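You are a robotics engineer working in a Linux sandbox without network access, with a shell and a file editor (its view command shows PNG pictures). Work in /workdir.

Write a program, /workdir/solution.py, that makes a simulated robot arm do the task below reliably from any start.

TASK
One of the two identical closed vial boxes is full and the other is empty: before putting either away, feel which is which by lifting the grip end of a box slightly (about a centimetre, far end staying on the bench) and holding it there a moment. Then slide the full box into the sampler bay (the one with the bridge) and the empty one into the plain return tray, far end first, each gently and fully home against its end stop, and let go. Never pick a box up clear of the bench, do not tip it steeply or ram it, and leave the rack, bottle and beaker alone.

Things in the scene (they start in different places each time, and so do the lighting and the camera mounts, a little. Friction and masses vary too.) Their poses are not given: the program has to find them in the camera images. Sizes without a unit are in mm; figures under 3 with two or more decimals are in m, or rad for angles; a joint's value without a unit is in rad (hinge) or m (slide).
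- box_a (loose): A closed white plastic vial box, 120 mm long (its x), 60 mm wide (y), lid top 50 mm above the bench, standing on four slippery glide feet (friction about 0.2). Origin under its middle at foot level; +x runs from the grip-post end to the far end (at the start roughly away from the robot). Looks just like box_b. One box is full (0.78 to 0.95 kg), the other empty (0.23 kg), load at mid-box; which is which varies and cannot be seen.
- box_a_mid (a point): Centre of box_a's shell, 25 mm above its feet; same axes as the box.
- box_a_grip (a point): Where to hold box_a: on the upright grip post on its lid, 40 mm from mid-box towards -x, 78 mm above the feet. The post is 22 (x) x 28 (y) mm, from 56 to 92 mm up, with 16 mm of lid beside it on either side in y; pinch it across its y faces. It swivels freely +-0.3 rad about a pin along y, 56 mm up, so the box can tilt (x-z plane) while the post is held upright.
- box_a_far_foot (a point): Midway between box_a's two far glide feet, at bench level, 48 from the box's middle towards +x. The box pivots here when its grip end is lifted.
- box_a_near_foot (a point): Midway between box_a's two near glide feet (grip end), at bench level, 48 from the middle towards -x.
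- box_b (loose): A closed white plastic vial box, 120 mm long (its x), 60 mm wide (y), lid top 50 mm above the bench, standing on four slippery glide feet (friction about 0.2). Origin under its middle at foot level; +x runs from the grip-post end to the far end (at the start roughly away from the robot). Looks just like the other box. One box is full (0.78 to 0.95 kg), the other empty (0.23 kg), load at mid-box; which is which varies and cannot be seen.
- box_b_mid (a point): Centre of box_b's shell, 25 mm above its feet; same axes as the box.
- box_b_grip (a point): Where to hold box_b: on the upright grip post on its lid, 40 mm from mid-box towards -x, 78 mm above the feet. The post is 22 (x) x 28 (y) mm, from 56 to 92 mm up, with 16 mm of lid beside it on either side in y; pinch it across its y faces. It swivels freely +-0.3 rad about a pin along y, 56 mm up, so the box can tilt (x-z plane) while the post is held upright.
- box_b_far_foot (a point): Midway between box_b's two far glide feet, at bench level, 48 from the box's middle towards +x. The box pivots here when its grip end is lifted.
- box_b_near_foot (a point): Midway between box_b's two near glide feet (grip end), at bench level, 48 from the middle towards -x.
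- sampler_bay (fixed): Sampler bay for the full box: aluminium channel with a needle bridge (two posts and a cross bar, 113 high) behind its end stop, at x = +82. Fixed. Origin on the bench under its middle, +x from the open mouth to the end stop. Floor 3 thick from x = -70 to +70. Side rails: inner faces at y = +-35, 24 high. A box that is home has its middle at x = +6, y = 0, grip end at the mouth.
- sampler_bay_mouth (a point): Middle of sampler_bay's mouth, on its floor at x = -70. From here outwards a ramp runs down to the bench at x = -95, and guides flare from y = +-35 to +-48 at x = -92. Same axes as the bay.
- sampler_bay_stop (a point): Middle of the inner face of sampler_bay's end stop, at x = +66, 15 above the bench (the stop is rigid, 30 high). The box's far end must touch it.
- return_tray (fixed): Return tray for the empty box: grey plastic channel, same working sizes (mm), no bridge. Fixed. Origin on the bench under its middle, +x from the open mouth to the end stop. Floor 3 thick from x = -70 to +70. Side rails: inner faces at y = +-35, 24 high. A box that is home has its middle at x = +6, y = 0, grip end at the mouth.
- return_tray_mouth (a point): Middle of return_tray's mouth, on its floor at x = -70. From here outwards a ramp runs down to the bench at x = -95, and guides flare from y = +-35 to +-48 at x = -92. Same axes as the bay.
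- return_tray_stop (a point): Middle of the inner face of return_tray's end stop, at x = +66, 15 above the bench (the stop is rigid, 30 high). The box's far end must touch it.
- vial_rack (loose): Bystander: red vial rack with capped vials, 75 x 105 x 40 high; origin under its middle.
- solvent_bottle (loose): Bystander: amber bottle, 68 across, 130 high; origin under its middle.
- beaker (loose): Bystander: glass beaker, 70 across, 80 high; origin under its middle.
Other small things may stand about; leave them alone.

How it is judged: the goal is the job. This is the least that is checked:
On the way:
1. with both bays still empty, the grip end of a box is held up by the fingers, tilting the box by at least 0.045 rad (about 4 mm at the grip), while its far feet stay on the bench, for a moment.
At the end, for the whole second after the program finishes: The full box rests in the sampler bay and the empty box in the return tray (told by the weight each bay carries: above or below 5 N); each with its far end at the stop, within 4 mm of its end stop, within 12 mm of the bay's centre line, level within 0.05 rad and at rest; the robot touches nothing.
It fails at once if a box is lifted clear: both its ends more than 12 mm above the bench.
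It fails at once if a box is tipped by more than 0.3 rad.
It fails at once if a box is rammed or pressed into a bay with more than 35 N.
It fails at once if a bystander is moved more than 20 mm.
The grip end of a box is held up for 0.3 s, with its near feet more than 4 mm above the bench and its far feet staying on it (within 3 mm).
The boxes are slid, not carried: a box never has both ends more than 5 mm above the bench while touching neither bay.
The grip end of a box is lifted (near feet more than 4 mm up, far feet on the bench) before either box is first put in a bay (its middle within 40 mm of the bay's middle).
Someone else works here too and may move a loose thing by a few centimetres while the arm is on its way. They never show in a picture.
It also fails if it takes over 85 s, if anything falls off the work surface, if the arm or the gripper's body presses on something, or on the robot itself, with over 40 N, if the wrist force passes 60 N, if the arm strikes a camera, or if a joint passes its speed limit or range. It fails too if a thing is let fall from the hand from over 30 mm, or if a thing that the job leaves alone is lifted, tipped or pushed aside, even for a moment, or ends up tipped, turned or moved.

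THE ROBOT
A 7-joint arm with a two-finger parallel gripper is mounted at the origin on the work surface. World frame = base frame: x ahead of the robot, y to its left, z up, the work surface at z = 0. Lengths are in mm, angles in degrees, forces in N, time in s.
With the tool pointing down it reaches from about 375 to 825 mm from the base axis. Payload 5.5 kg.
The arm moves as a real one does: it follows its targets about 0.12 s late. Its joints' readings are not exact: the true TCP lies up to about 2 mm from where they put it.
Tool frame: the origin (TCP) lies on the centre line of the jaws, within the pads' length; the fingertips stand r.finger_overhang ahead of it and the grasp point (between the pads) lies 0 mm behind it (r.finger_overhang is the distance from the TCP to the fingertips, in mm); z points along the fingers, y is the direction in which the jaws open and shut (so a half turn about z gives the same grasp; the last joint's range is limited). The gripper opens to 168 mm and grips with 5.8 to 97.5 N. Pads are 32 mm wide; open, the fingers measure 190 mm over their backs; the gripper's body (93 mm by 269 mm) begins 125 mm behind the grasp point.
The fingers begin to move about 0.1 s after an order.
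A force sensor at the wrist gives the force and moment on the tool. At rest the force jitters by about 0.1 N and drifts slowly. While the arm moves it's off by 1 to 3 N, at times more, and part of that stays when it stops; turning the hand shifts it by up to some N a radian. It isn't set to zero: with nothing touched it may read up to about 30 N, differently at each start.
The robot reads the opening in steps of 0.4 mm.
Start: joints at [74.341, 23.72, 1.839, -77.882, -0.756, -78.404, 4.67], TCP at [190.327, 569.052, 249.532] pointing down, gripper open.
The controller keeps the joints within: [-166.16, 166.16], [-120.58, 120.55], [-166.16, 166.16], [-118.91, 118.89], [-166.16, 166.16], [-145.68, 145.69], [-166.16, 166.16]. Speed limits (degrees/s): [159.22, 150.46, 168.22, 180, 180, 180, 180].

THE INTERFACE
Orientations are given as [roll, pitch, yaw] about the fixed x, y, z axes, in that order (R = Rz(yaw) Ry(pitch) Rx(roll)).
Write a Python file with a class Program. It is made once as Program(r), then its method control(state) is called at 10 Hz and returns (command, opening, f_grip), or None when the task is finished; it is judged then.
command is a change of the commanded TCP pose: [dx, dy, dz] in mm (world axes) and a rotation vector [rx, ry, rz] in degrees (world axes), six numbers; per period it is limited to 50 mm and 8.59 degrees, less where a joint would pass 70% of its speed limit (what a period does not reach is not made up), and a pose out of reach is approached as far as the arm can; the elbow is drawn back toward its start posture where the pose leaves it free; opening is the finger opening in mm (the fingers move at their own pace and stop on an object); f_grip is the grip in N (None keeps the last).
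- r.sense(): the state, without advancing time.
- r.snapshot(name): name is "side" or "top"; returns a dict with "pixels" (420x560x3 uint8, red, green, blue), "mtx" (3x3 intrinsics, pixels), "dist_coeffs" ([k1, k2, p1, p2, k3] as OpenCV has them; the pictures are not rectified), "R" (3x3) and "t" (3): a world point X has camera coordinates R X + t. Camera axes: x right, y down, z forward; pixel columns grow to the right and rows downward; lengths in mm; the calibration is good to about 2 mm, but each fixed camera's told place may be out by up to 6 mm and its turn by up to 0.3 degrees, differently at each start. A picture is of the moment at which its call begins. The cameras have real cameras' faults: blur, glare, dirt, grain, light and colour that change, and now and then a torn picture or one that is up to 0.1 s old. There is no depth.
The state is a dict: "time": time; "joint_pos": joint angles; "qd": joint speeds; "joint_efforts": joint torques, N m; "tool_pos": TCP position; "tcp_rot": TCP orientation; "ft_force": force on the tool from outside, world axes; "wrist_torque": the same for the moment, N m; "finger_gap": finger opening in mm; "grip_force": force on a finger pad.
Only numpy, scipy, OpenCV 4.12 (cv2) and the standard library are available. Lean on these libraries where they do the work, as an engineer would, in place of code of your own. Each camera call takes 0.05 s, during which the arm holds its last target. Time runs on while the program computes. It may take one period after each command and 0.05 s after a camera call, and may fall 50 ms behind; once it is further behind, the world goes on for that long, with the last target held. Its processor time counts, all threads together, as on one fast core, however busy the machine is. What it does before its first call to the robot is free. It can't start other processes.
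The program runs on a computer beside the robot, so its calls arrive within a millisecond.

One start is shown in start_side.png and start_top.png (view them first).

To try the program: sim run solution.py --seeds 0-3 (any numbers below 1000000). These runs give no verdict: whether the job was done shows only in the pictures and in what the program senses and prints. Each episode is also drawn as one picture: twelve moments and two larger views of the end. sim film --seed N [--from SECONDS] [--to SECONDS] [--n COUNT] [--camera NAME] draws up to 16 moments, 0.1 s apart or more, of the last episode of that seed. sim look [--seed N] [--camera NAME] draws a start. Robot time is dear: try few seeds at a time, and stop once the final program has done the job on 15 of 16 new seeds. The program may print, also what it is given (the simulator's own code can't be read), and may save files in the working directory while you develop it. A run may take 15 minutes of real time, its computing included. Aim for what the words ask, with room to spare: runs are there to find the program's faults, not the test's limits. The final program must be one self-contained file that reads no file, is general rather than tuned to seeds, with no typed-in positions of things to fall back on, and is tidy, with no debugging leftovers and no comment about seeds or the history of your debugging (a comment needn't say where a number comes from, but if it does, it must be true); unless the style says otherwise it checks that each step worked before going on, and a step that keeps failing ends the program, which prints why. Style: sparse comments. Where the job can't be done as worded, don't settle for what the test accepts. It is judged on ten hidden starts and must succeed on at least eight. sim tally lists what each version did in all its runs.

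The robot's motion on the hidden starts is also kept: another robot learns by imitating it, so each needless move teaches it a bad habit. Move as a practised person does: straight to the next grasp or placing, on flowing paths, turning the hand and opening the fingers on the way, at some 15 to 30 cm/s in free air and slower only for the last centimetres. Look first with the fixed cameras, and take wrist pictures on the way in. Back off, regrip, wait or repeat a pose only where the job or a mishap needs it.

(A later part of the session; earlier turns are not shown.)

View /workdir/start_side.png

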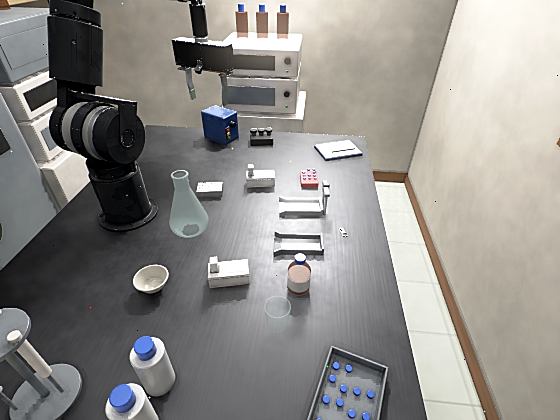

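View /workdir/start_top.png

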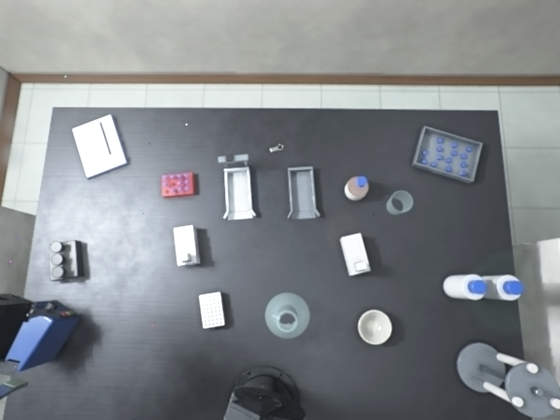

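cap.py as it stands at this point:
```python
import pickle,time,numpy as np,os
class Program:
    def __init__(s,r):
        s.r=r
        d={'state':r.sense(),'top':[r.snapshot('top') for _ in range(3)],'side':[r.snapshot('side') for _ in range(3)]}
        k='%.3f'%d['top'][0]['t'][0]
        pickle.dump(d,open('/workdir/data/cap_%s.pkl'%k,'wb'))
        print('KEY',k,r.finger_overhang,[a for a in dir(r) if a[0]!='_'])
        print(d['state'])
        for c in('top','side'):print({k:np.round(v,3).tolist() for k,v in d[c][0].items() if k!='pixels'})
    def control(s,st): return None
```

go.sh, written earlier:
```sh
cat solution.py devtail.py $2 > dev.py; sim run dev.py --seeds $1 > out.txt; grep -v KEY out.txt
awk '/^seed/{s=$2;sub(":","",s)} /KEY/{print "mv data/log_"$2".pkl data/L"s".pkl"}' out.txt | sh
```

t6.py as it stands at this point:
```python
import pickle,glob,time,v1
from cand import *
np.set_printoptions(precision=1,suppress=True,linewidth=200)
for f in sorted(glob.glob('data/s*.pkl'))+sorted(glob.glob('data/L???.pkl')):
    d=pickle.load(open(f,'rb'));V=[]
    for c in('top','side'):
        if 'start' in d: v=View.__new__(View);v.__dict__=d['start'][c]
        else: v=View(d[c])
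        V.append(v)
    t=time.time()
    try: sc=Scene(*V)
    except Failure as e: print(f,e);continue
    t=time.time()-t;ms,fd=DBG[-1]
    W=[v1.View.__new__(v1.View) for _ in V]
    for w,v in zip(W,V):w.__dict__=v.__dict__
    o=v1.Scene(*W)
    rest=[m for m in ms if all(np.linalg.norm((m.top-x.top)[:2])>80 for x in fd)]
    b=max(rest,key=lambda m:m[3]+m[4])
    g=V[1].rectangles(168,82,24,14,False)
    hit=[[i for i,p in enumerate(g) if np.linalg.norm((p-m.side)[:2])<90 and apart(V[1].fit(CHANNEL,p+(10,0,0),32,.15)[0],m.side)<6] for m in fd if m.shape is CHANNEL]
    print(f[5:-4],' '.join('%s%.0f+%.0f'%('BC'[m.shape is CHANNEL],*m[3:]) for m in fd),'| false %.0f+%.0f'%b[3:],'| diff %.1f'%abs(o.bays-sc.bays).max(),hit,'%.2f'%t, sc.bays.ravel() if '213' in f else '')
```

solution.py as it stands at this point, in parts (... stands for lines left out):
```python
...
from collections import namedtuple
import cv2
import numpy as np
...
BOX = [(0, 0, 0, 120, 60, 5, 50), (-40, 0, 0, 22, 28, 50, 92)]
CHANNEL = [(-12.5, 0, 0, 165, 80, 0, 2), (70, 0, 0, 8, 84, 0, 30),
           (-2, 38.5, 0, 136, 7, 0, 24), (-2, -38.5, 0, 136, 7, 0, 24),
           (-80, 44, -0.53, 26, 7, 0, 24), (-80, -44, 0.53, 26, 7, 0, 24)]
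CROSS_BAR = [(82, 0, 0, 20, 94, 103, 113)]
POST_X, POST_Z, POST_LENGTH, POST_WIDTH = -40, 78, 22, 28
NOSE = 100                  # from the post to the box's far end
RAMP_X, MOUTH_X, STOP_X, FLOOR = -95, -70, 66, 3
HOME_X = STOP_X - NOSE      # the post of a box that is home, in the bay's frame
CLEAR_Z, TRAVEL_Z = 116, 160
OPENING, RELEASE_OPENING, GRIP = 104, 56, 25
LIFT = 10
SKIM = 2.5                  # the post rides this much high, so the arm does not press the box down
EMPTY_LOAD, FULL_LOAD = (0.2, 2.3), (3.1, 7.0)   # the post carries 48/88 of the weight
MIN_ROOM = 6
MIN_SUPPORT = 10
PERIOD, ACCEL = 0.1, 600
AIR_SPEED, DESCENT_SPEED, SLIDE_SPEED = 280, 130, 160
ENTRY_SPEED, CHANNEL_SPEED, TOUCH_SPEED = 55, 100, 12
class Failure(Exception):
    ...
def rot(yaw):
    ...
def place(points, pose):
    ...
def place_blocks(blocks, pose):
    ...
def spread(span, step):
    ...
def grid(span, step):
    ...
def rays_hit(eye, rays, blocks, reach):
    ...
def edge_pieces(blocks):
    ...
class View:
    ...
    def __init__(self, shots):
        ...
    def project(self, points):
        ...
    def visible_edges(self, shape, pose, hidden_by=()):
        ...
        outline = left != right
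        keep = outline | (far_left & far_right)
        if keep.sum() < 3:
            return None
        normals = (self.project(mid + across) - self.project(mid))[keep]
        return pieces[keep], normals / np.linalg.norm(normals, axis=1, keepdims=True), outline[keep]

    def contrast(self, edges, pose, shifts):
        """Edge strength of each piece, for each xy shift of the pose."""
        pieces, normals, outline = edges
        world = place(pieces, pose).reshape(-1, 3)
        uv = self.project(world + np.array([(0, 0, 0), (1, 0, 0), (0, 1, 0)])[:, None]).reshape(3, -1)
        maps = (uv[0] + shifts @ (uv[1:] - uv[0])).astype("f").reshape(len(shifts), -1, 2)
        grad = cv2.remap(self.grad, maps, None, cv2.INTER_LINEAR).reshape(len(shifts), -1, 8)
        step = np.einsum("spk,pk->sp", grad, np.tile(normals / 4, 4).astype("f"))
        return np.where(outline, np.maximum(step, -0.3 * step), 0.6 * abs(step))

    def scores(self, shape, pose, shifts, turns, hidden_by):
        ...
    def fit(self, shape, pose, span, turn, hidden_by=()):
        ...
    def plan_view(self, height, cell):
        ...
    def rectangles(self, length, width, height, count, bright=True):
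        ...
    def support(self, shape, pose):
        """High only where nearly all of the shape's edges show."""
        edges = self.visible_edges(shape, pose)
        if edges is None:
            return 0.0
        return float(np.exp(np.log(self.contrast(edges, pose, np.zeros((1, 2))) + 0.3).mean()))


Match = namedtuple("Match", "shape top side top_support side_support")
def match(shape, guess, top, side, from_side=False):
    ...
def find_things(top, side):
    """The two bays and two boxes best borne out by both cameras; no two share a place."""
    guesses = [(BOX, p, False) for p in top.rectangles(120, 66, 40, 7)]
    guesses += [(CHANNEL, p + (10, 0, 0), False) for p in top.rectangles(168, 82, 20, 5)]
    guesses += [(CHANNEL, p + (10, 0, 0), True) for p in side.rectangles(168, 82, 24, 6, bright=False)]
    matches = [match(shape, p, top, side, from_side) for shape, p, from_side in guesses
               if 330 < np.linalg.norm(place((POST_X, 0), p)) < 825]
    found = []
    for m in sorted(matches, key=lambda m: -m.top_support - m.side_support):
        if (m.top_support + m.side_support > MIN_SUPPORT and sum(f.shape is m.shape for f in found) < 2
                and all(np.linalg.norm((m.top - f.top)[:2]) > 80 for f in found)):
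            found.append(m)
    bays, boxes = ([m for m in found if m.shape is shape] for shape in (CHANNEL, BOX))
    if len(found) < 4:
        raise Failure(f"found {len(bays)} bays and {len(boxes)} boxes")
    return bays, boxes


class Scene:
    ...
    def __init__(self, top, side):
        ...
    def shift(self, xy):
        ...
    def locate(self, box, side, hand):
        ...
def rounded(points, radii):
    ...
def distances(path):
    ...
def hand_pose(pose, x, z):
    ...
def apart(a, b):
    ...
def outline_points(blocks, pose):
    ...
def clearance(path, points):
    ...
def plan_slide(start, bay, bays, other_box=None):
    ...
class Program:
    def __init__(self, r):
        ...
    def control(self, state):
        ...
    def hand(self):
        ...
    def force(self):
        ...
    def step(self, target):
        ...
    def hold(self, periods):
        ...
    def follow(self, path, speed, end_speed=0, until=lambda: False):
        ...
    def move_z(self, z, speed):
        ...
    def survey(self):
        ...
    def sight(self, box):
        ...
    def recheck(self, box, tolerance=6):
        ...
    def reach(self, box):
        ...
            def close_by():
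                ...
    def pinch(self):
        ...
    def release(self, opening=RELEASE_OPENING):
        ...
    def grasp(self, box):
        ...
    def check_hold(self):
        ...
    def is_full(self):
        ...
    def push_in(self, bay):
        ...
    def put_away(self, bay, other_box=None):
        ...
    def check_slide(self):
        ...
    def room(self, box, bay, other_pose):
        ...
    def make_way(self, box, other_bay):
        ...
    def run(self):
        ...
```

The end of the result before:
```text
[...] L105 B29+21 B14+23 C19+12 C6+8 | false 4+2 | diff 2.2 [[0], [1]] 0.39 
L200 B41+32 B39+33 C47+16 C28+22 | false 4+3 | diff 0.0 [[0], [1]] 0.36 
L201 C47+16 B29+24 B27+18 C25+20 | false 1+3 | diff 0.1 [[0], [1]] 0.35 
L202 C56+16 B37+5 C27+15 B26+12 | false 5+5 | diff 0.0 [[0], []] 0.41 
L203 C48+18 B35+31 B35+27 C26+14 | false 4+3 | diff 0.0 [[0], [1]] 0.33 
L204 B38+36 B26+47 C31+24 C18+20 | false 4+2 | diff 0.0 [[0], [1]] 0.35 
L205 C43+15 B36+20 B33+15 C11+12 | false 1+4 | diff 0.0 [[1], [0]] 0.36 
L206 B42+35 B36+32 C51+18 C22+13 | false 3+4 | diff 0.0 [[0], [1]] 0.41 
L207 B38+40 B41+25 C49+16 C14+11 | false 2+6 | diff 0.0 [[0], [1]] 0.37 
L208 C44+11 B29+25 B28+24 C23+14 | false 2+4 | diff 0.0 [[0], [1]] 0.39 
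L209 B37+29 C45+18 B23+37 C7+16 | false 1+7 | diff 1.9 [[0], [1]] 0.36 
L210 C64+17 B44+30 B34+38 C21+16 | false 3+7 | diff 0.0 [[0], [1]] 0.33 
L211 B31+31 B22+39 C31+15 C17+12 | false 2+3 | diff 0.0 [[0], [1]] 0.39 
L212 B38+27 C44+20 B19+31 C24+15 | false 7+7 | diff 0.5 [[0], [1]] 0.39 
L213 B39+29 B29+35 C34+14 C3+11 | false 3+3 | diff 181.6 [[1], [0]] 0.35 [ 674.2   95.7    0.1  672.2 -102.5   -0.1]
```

```bash
cd /workdir; python3 - <<'E'
s=open('cand.py').read()
def r(a,b):
    global s
    assert s.count(a)==1,a
    s=s.replace(a,b)
r("24, 14, bright","24, 6, bright")
r("def contrast(self, edges, pose, shifts):","def contrast(self, edges, pose, shifts, bright=True):")
r("np.maximum(step, -0.3 * step)","np.maximum(step, -step * (0.3 if bright else 1))")
r("        return float(np.exp(np.log(self.contrast(edges, pose, np.zeros((1, 2))) + 0.3).mean()))","        steps = self.contrast(edges, pose, np.zeros((1, 2)), bright=shape is BOX)\n        return float(np.exp(np.log(steps + 0.3).mean()))")
open('cand.py','w').write(s)
s=open('t6.py').read()
s=s[:s.index("    b=max(rest")]+"""    R.append((f[5:-4],*[x for sh in (CHANNEL,BOX) for x in(min(m[3]+m[4] for m in fd if m.shape is sh),max([m[3]+m[4] for m in rest if m.shape is sh]+[0]))],abs(o.bays-sc.bays).max(),min(m[3] for m in fd),t))
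for r in sorted(R,key=lambda r:r[1]/(r[2]+.1))[:8]+sorted(R,key=lambda r:r[6])[:5]:print(r[0],np.array(r[1:]))
A=np.array([r[1:] for r in R]);print(len(A),A.min(0),A.max(0),np.sort(A[:,4])[-5:])
"""
open('t6.py','w').write("R=[]\n"+s)
E
sim run cap.py --seeds 32-63 | awk '/^seed/{s=$2;sub(":","",s)} /KEY/{print "mv data/cap_"$2".pkl data/s"s".pkl"}' | sh
OMP_NUM_THREADS=1 python3 t6.py
```

```text
Traceback (most recent call last):
  File "/workdir/t6.py", line 17, in <module>
    o=v1.Scene(*W)
  File "/workdir/v1.py", line 213, in __init__
    raise Failure(f"found {len(bays)} bays and {len(boxes)} boxes")
v1.Failure: found 1 bays and 2 boxes
```

```bash
cd /workdir; sed -i 's/^    o=v1.Scene(\*W)/    try: o=v1.Scene(*W)\n    except v1.Failure: o=sc;print("old fails",f,sc.bays.ravel())/' t6.py; OMP_NUM_THREADS=1 python3 t6.py
```

```text
old fails data/s36.pkl [649.8  85.6  -0.1 669.8 -77.6  -0.1]
old fails data/s61.pkl [641.9 -81.7  -0.1 660.6  75.8   0.1]
s1 [25.7 23.3 41.8  5.2  0.  16.7  0.3]
s35 [49.2 32.4 68.2  0.   0.4 27.6  0.2]
s11 [27.  13.6 20.3  0.   0.  11.5  0.3]
s12 [39.2 18.9 49.9  0.   0.5 23.1  0.3]
s42 [41.8 19.  69.2  0.   0.4 20.   0.3]
L209 [23.7 10.1 60.5  0.   1.9  7.8  0.3]
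L213 [ 17.1   6.8  64.    5.9 181.6   3.9   0.3]
L207 [25.4 10.1 66.   0.   0.  14.2  0.3]
L213 [ 17.1   6.8  64.    5.9 181.6   3.9   0.3]
s37 [54.4  6.2 21.7  7.1  0.1  5.   0.3]
L105 [19.5  6.5 37.4  5.8  2.2  6.5  0.3]
s36 [25.   6.2 70.8  7.9  0.   7.2  0.2]
L209 [23.7 10.1 60.5  0.   1.9  7.8  0.3]
84 [17.1  0.  19.6  0.   0.   3.9  0.2] [ 54.4  32.4  90.7   8.6 181.6  34.8   0.3] [  0.6   0.6   1.9   2.2 181.6]
```

```bash
cd /workdir; cat > t7.py <<'E'
import pickle,glob
from cand import *
def sup(v,sh,p,b):
    e=v.visible_edges(sh,p);return float(np.exp(np.log(v.contrast(e,p,np.zeros((1,2)),b)+.3).mean()))
R=[]
for f in sorted(glob.glob('data/s*.pkl'))+sorted(glob.glob('data/L???.pkl')):
    d=pickle.load(open(f,'rb'));V=[]
    for c in('top','side'):
        if 'start' in d: v=View.__new__(View);v.__dict__=d['start'][c]
        else: v=View(d[c])
        V.append(v)
    sc=Scene(*V);ms,fd=DBG[-1]
    assert (abs(sc.bays[:,0]-660)<35).all() and (abs(abs(sc.bays[:,1])-105)<40).all(),f
    F=lambda m:[sup(v,CHANNEL,p,b) for b in(1,0) for v,p in zip(V,m[1:3])]+list(m.top[:2])
    R.append((f,np.array([F(m) for m in fd if m.shape is CHANNEL]),np.array([F(m) for m in ms if m.shape is CHANNEL and all(np.linalg.norm((m.top-x.top)[:2])>80 for x in fd)]+[[.1]*6])))
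for n,fn in dict(ssum=lambda a:a[:,0]+a[:,1],usum=lambda a:a[:,2]+a[:,3],sprod=lambda a:(a[:,0]*a[:,1])**.5,uprod=lambda a:(a[:,2]*a[:,3])**.5,mix=lambda a:(a[:,0]*a[:,3])**.5).items():
    q=sorted((round(fn(t).min()/fn(x).max(),1).item(),f[5:-4],x[fn(x).argmax(),4:].round().tolist()) for f,t,x in R)
    print(n,'min true %.1f max false %.1f'%(min(fn(t).min() for f,t,x in R),max(fn(x).max() for f,t,x in R)),q[:6])
E
OMP_NUM_THREADS=1 python3 t7.py
```

```text
ssum min true 14.3 max false 16.6 [(1.9, 's1', [656.0, 6.0]), (2.7, 'L213', [204.0, -332.0]), (2.7, 's35', [646.0, -6.0]), (2.8, 'L212', [319.0, 170.0]), (2.9, 'L209', [320.0, -570.0]), (3.2, 'L105', [638.0, -287.0])]
usum min true 17.1 max false 32.4 [(1.1, 's1', [656.0, 6.0]), (1.5, 's35', [646.0, -6.0]), (2.0, 's11', [670.0, 8.0]), (2.1, 's12', [658.0, -4.0]), (2.2, 's42', [668.0, -4.0]), (2.3, 'L209', [320.0, -570.0])]
sprod min true 6.0 max false 7.7 [(2.0, 's1', [656.0, 6.0]), (2.3, 'L213', [204.0, -332.0]), (2.7, 'L212', [319.0, 170.0]), (2.7, 's35', [646.0, -6.0]), (3.2, 'L105', [638.0, -287.0]), (3.3, 'L104', [668.0, -10.0])]
uprod min true 7.1 max false 15.8 [(1.1, 's1', [656.0, 6.0]), (1.5, 's35', [646.0, -6.0]), (2.0, 's12', [658.0, -4.0]), (2.1, 'L104', [668.0, -10.0]), (2.1, 'L213', [204.0, -332.0]), (2.1, 's11', [670.0, 8.0])]
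mix min true 6.6 max false 10.1 [(1.7, 's1', [656.0, 6.0]), (2.2, 'L213', [204.0, -332.0]), (2.3, 's35', [646.0, -6.0]), (2.8, 'L104', [668.0, -10.0]), (3.0, 's12', [658.0, -4.0]), (3.1, 'L209', [320.0, -570.0])]
```

```bash
cd /workdir; python3 - <<'E'
s=open('cand.py').read()
def r(b,a):
    global s
    assert s.count(a)==1,a
    s=s.replace(a,b)
r("def contrast(self, edges, pose, shifts):","def contrast(self, edges, pose, shifts, bright=True):")
r("np.maximum(step, -0.3 * step)","np.maximum(step, -step * (0.3 if bright else 1))")
r("        return float(np.exp(np.log(self.contrast(edges, pose, np.zeros((1, 2))) + 0.3).mean()))","        steps = self.contrast(edges, pose, np.zeros((1, 2)), bright=shape is BOX)\n        return float(np.exp(np.log(steps + 0.3).mean()))")
open('cand.py','w').write(s)
r("","    DBG.append((matches,found))\n");r("","\nDBG=[]\n")
open('solution.py','w').write(s)
E
OMP_NUM_THREADS=1 python3 t6.py | tail -1; for k in 213 37; do sh go.sh $k | grep -v -e drawn -e printed | sed 's/(forces.*limit)//'; done; python3 ev.py 213 37
```

```text
84 [14.3  0.  19.6  0.   0.   3.3  0.2] [ 54.   16.6  90.7   8.6 181.6  34.8   0.3] [  0.6   1.1   1.9   2.2 181.6]
seed 213: ran (20.77 s, 0.23 s of it while the program computed)
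  peaks : {'wrist_N': 9.07, 'joint_speed': 0.19}
    The grip end weighs 1.3 N: this box is empty.
    Both boxes are home.
1 run
seed 37: ran (19.76 s, 0.31 s of it while the program computed)
  peaks : {'wrist_N': 10.4, 'joint_speed': 0.16}
    The grip end weighs 4.3 N: this box is full.
    Both boxes are home.
1 run
213 lift 10.7 | tray load 0.9 Fmax [9.4 2.5 2.2] | samp load 4.2 Fmax [9.9 4.1 0.3] | short,lat [ 2.6  0.  -2.  -0. ] seen gap [-0.9  1.2]
37 lift 10.7 | samp load 3.7 Fmax [ 9.5  4.1 -0.1] | tray load 1.0 Fmax [10.3  2.5  2.6] | short,lat [-2.   0.  -2.3 -0. ] seen gap [-9.  -0.3]
```

```bash
cd /workdir; for k in 300-306 307-313; do sh go.sh $k | grep -v -e drawn -e printed | sed 's/(forces.*limit)//'; done; python3 ev.py $(seq 300 313); sim run solution.py --seeds 314-315| sed 's/(forces.*limit)//'; python3 - <<'E'
import cv2,glob,pickle,numpy as np
ims=[]
for s in range(300,314):
    L=pickle.load(open(f'data/L{s}.pkl','rb'));a=L['start']['side']['grey']
    b=cv2.GaussianBlur(np.mean([cv2.cvtColor(x['pixels'],cv2.COLOR_RGB2GRAY) for x in L['end']['side']],0),(0,0),.7)
    a,b=a[100:340,110:390],b[100:340,110:390];b=b*np.median(a)/np.median(b)
    ims.append(cv2.resize(np.clip(np.dstack([b,b,a]),0,255).astype('u1'),(400,343)))
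ims.append(ims[0]*0)
g=np.vstack([np.hstack(ims[i:i+5]) for i in(0,5,10)])
f=np.hstack([cv2.imread(glob.glob(f'pics/film_*_{s}.png')[0])[675:] for s in(314,315)])
cv2.imwrite('a.png',np.vstack([g,cv2.resize(f,(2000,375))]))
E
```

View /workdir/b.png

View /workdir/a.png

```text
seed 300: ran (19.19 s, 0.24 s of it while the program computed)
  peaks : {'wrist_N': 12.57, 'joint_speed': 0.23}
    The grip end weighs 4.5 N: this box is full.
    Both boxes are home.
seed 301: ran (21.44 s, 0.29 s of it while the program computed)
  peaks : {'wrist_N': 11.39, 'joint_speed': 0.16}
      t3.7 look box 0 grasp/pinch/hold d [ 1.5  -4.    0.06]
    The grip end weighs 1.5 N: this box is empty.
    Both boxes are home.
seed 302: ran (20.28 s, 0.23 s of it while the program computed)
  peaks : {'wrist_N': 11.97, 'joint_speed': 0.19}
    The grip end weighs 5.1 N: this box is full.
    Both boxes are home.
seed 303: ran (19.68 s, 0.23 s of it while the program computed)
  peaks : {'wrist_N': 10.16, 'joint_speed': 0.2}
    The grip end weighs 4.9 N: this box is full.
    Both boxes are home.
seed 304: ran (21.54 s, 0.29 s of it while the program computed)
  peaks : {'wrist_N': 8.91, 'joint_speed': 0.19}
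    The grip end weighs 1.1 N: this box is empty.
    Both boxes are home.
seed 305: ran (19.36 s, 0.21 s of it while the program computed)
  peaks : {'wrist_N': 11.96, 'joint_speed': 0.21}
    The grip end weighs 1.2 N: this box is empty.
    Both boxes are home.
seed 306: ran (21.36 s, 0.31 s of it while the program computed)
  peaks : {'wrist_N': 11.5, 'joint_speed': 0.17}
    The grip end weighs 1.5 N: this box is empty.
    Both boxes are home.
7 run
seed 307: ran (21.83 s, 0.28 s of it while the program computed)
  peaks : {'wrist_N': 9.84, 'joint_speed': 0.21}
      t3.5 look box 1 grasp/pinch/hold d [-1.5   4.5  -0.05]
    The grip end weighs 1.2 N: this box is empty.
    Both boxes are home.
seed 308: ran (22.15 s, 0.3 s of it while the program computed)
  peaks : {'wrist_N': 13.14, 'joint_speed': 0.18}
    The grip end weighs 4.6 N: this box is full.
    Both boxes are home.
seed 309: ran (21.71 s, 0.26 s of it while the program computed)
  peaks : {'wrist_N': 12.25, 'joint_speed': 0.17}
    The grip end weighs 1.4 N: this box is empty.
    Both boxes are home.
seed 310: ran (19.93 s, 0.28 s of it while the program computed)
  peaks : {'wrist_N': 13.95, 'joint_speed': 0.21}
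    The grip end weighs 5.2 N: this box is full.
    Both boxes are home.
seed 311: ran (20.93 s, 0.28 s of it while the program computed)
  peaks : {'wrist_N': 10.52, 'joint_speed': 0.17}
    The grip end weighs 4.2 N: this box is full.
    Both boxes are home.
seed 312: ran (22.13 s, 0.28 s of it while the program computed)
  peaks : {'wrist_N': 11.72, 'joint_speed': 0.17}
    The grip end weighs 4.6 N: this box is full.
    Both boxes are home.
seed 313: ran (19.98 s, 0.23 s of it while the program computed)
  peaks : {'wrist_N': 11.2, 'joint_speed': 0.19}
    The grip end weighs 5.1 N: this box is full.
    Both boxes are home.
7 run
300 lift 10.7 | samp load 4.1 Fmax [12.8  2.5  0.5] | tray load 1.2 Fmax [7.9 2.  1.7] | short,lat [-1.  -0.  -0.6 -0. ] seen gap [-21.6  -1.5]
301 lift 10.7 | tray load 1.5 Fmax [10.4  3.1  2.6] | samp load 3.7 Fmax [11.3  3.9  0.5] | short,lat [ 0.9  0.1 -3.4 -0. ] seen gap [ 0.  -1.1]
302 lift 10.8 | samp load 4.3 Fmax [12.   3.7 -0.5] | tray load 0.9 Fmax [10.7  1.9  2.5] | short,lat [-2.   0.1 -2.5  0. ] seen gap [-0.2  0.1]
303 lift 10.6 | samp load 4.1 Fmax [10.1  3.3 -0.6] | tray load 0.9 Fmax [10.4  2.2  3.1] | short,lat [-0.5  0.   1.2  0. ] seen gap [-23.1   1.2]
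304 lift 10.8 | tray load 1.5 Fmax [8.6 2.5 2. ] | samp load 3.9 Fmax [8.7 4.7 2.3] | short,lat [ 0.5 -0.  -1.5 -0.1] seen gap [-0.2  0.3]
305 lift 10.7 | tray load 0.6 Fmax [12.1  2.2  3.8] | samp load 3.8 Fmax [11.9  4.   3.1] | short,lat [-1.2 -0.   0.2 -0. ] seen gap [-0.8 -9.9]
306 lift 10.6 | tray load 1.0 Fmax [8.  3.1 2. ] | samp load 4.3 Fmax [11.1  3.2 -0.3] | short,lat [-0.5  0.1 -2.2 -0. ] seen gap [-0.5 -0.3]
307 lift 10.7 | tray load 1.0 Fmax [9.3 3.2 2.4] | samp load 3.6 Fmax [9.5 4.6 3.5] | short,lat [-2.8 -0.  -0.3 -0.1] seen gap [-1.6  1.6]
308 lift 10.7 | samp load 4.2 Fmax [13.7  3.1  0.9] | tray load 1.3 Fmax [8.8 2.2 2.1] | short,lat [-2.1 -0.2  0.6  0. ] seen gap [ 0.8 -1.1]
309 lift 10.6 | tray load 0.9 Fmax [11.5  1.9  3.1] | samp load 4.2 Fmax [12.9  4.8  0.7] | short,lat [-0.2  0.  -2.9 -0. ] seen gap [-0.3  0.8]
310 lift 10.7 | samp load 4.2 Fmax [14.6  4.7  0.7] | tray load 0.7 Fmax [9.3 2.9 2.4] | short,lat [-0.8  0.  -0.5 -0. ] seen gap [-2.4  1.6]
311 lift 10.7 | samp load 3.6 Fmax [10.9  4.   0.3] | tray load 1.0 Fmax [10.1  2.1  2.8] | short,lat [-0.4  0.   0.  -0. ] seen gap [-0.3  0.8]
312 lift 10.8 | samp load 3.9 Fmax [12.7  4.2  0.3] | tray load 0.6 Fmax [9.4 3.1 3.1] | short,lat [-3.7  0.  -1.6  0. ] seen gap [-0.9 -0.3]
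313 lift 10.6 | samp load 4.3 Fmax [11.2  4.  -0.6] | tray load 1.2 Fmax [10.5  2.9  2.3] | short,lat [-0.   0.  -0.9 -0.1] seen gap [-1.9  2. ]
seed 314: ran (21.47 s, 0.28 s of it while the program computed)
  peaks : {'wrist_N': 10.05, 'joint_speed': 0.16}
  printed:
    The grip end weighs 4.6 N: this box is full.
    Both boxes are home.
seed 315: ran (21.11 s, 0.31 s of it while the program computed)
  peaks : {'wrist_N': 10.22, 'joint_speed': 0.21}
  printed:
    The grip end weighs 5.3 N: this box is full.
    Both boxes are home.
seed 314 drawn, picture: /workdir/pics/film_114_314.png
seed 315 drawn, picture: /workdir/pics/film_114_315.png
2 run
```

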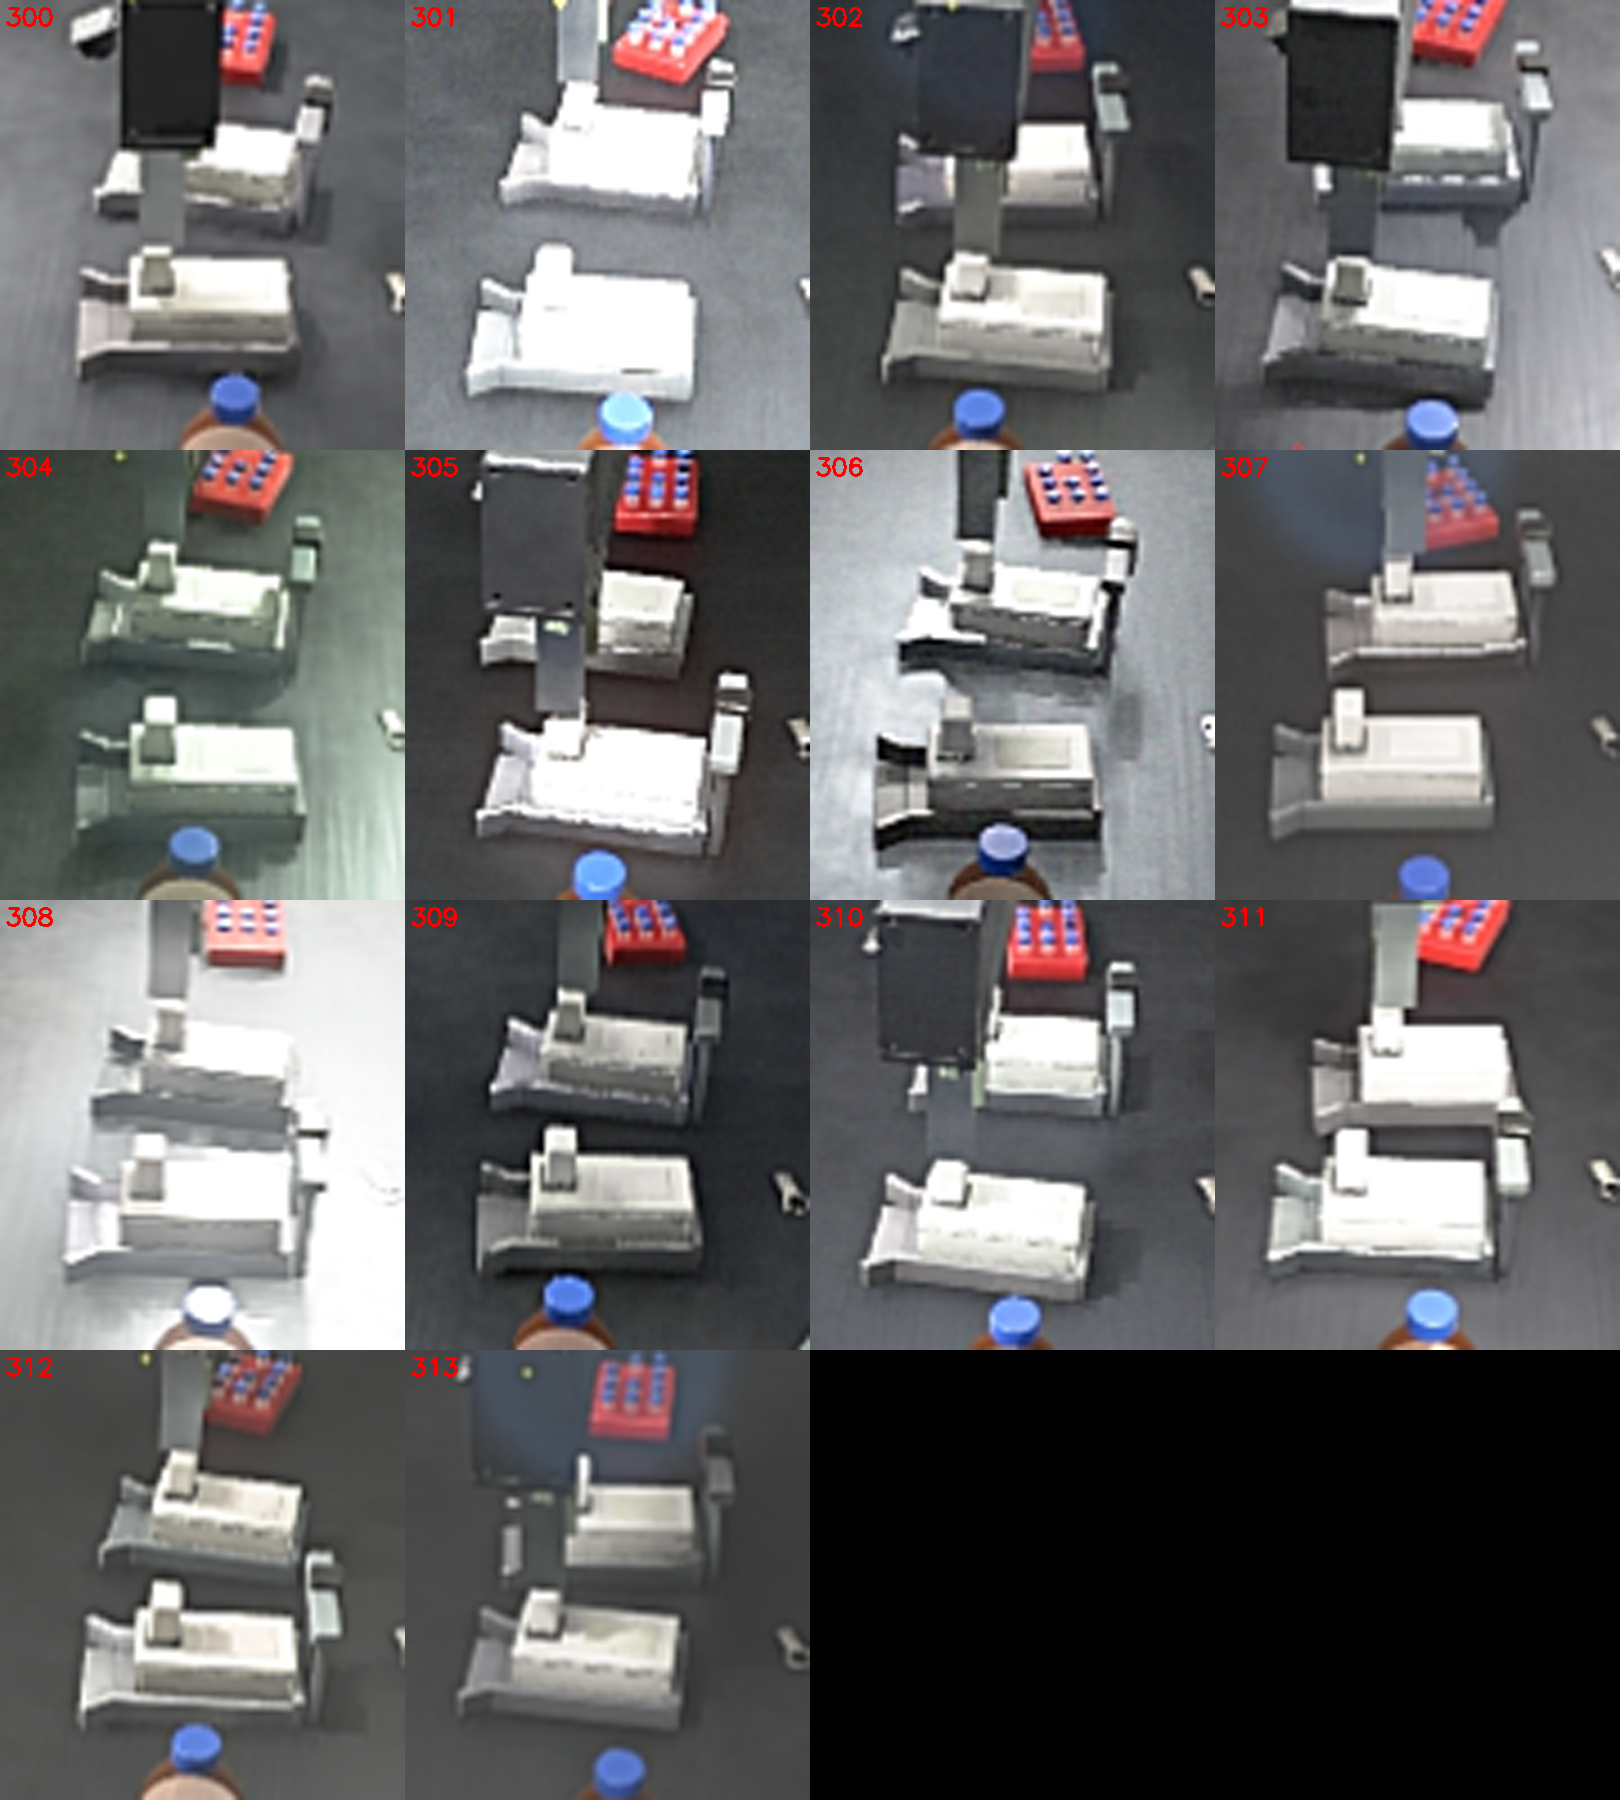

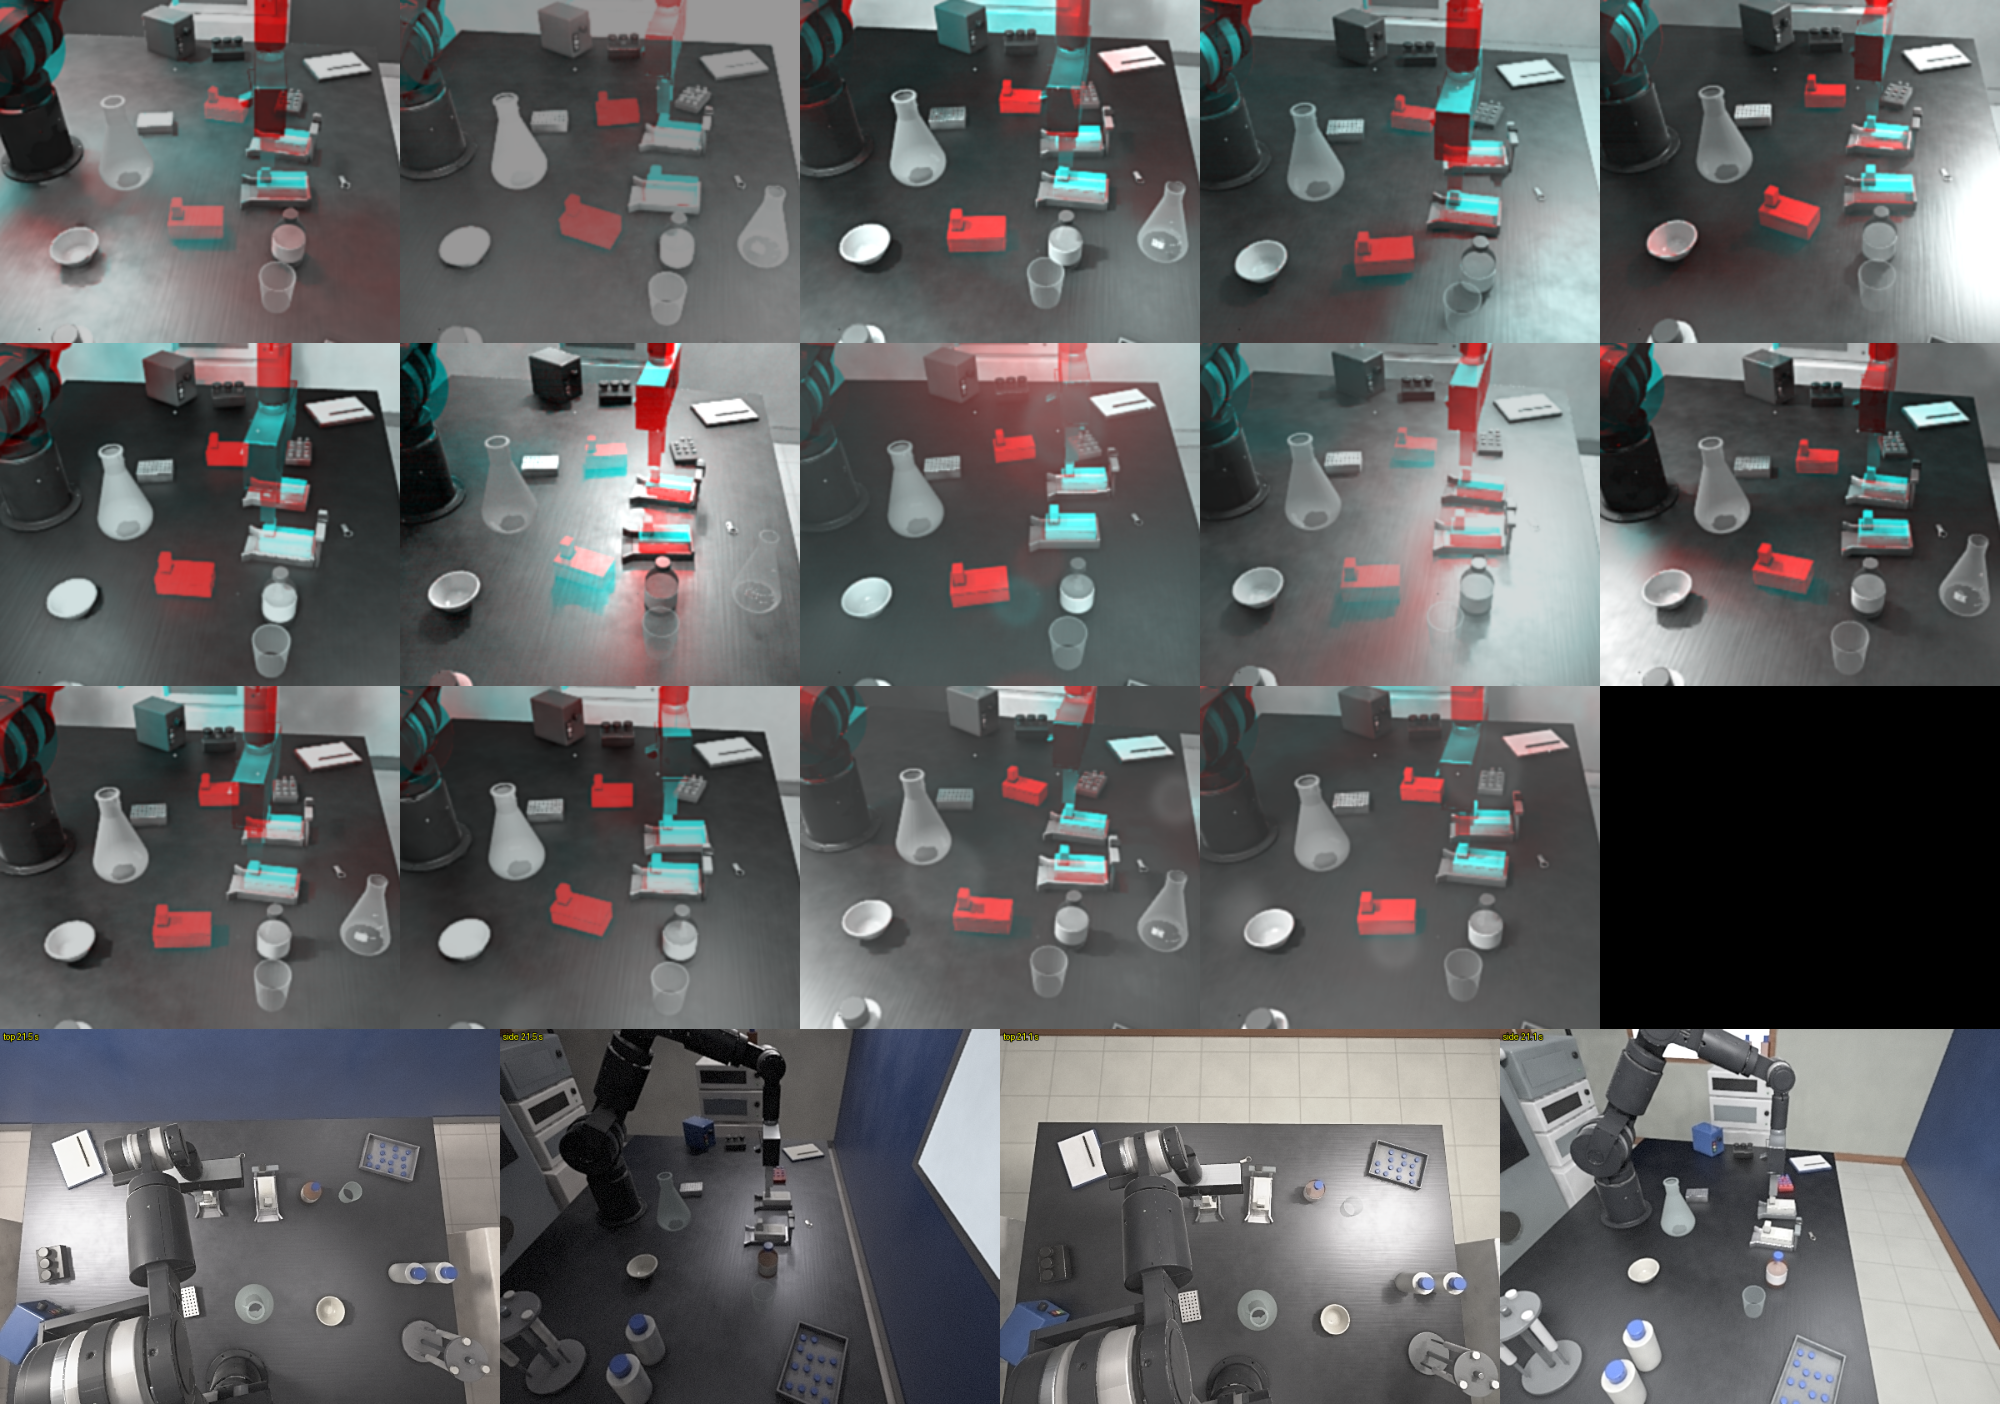

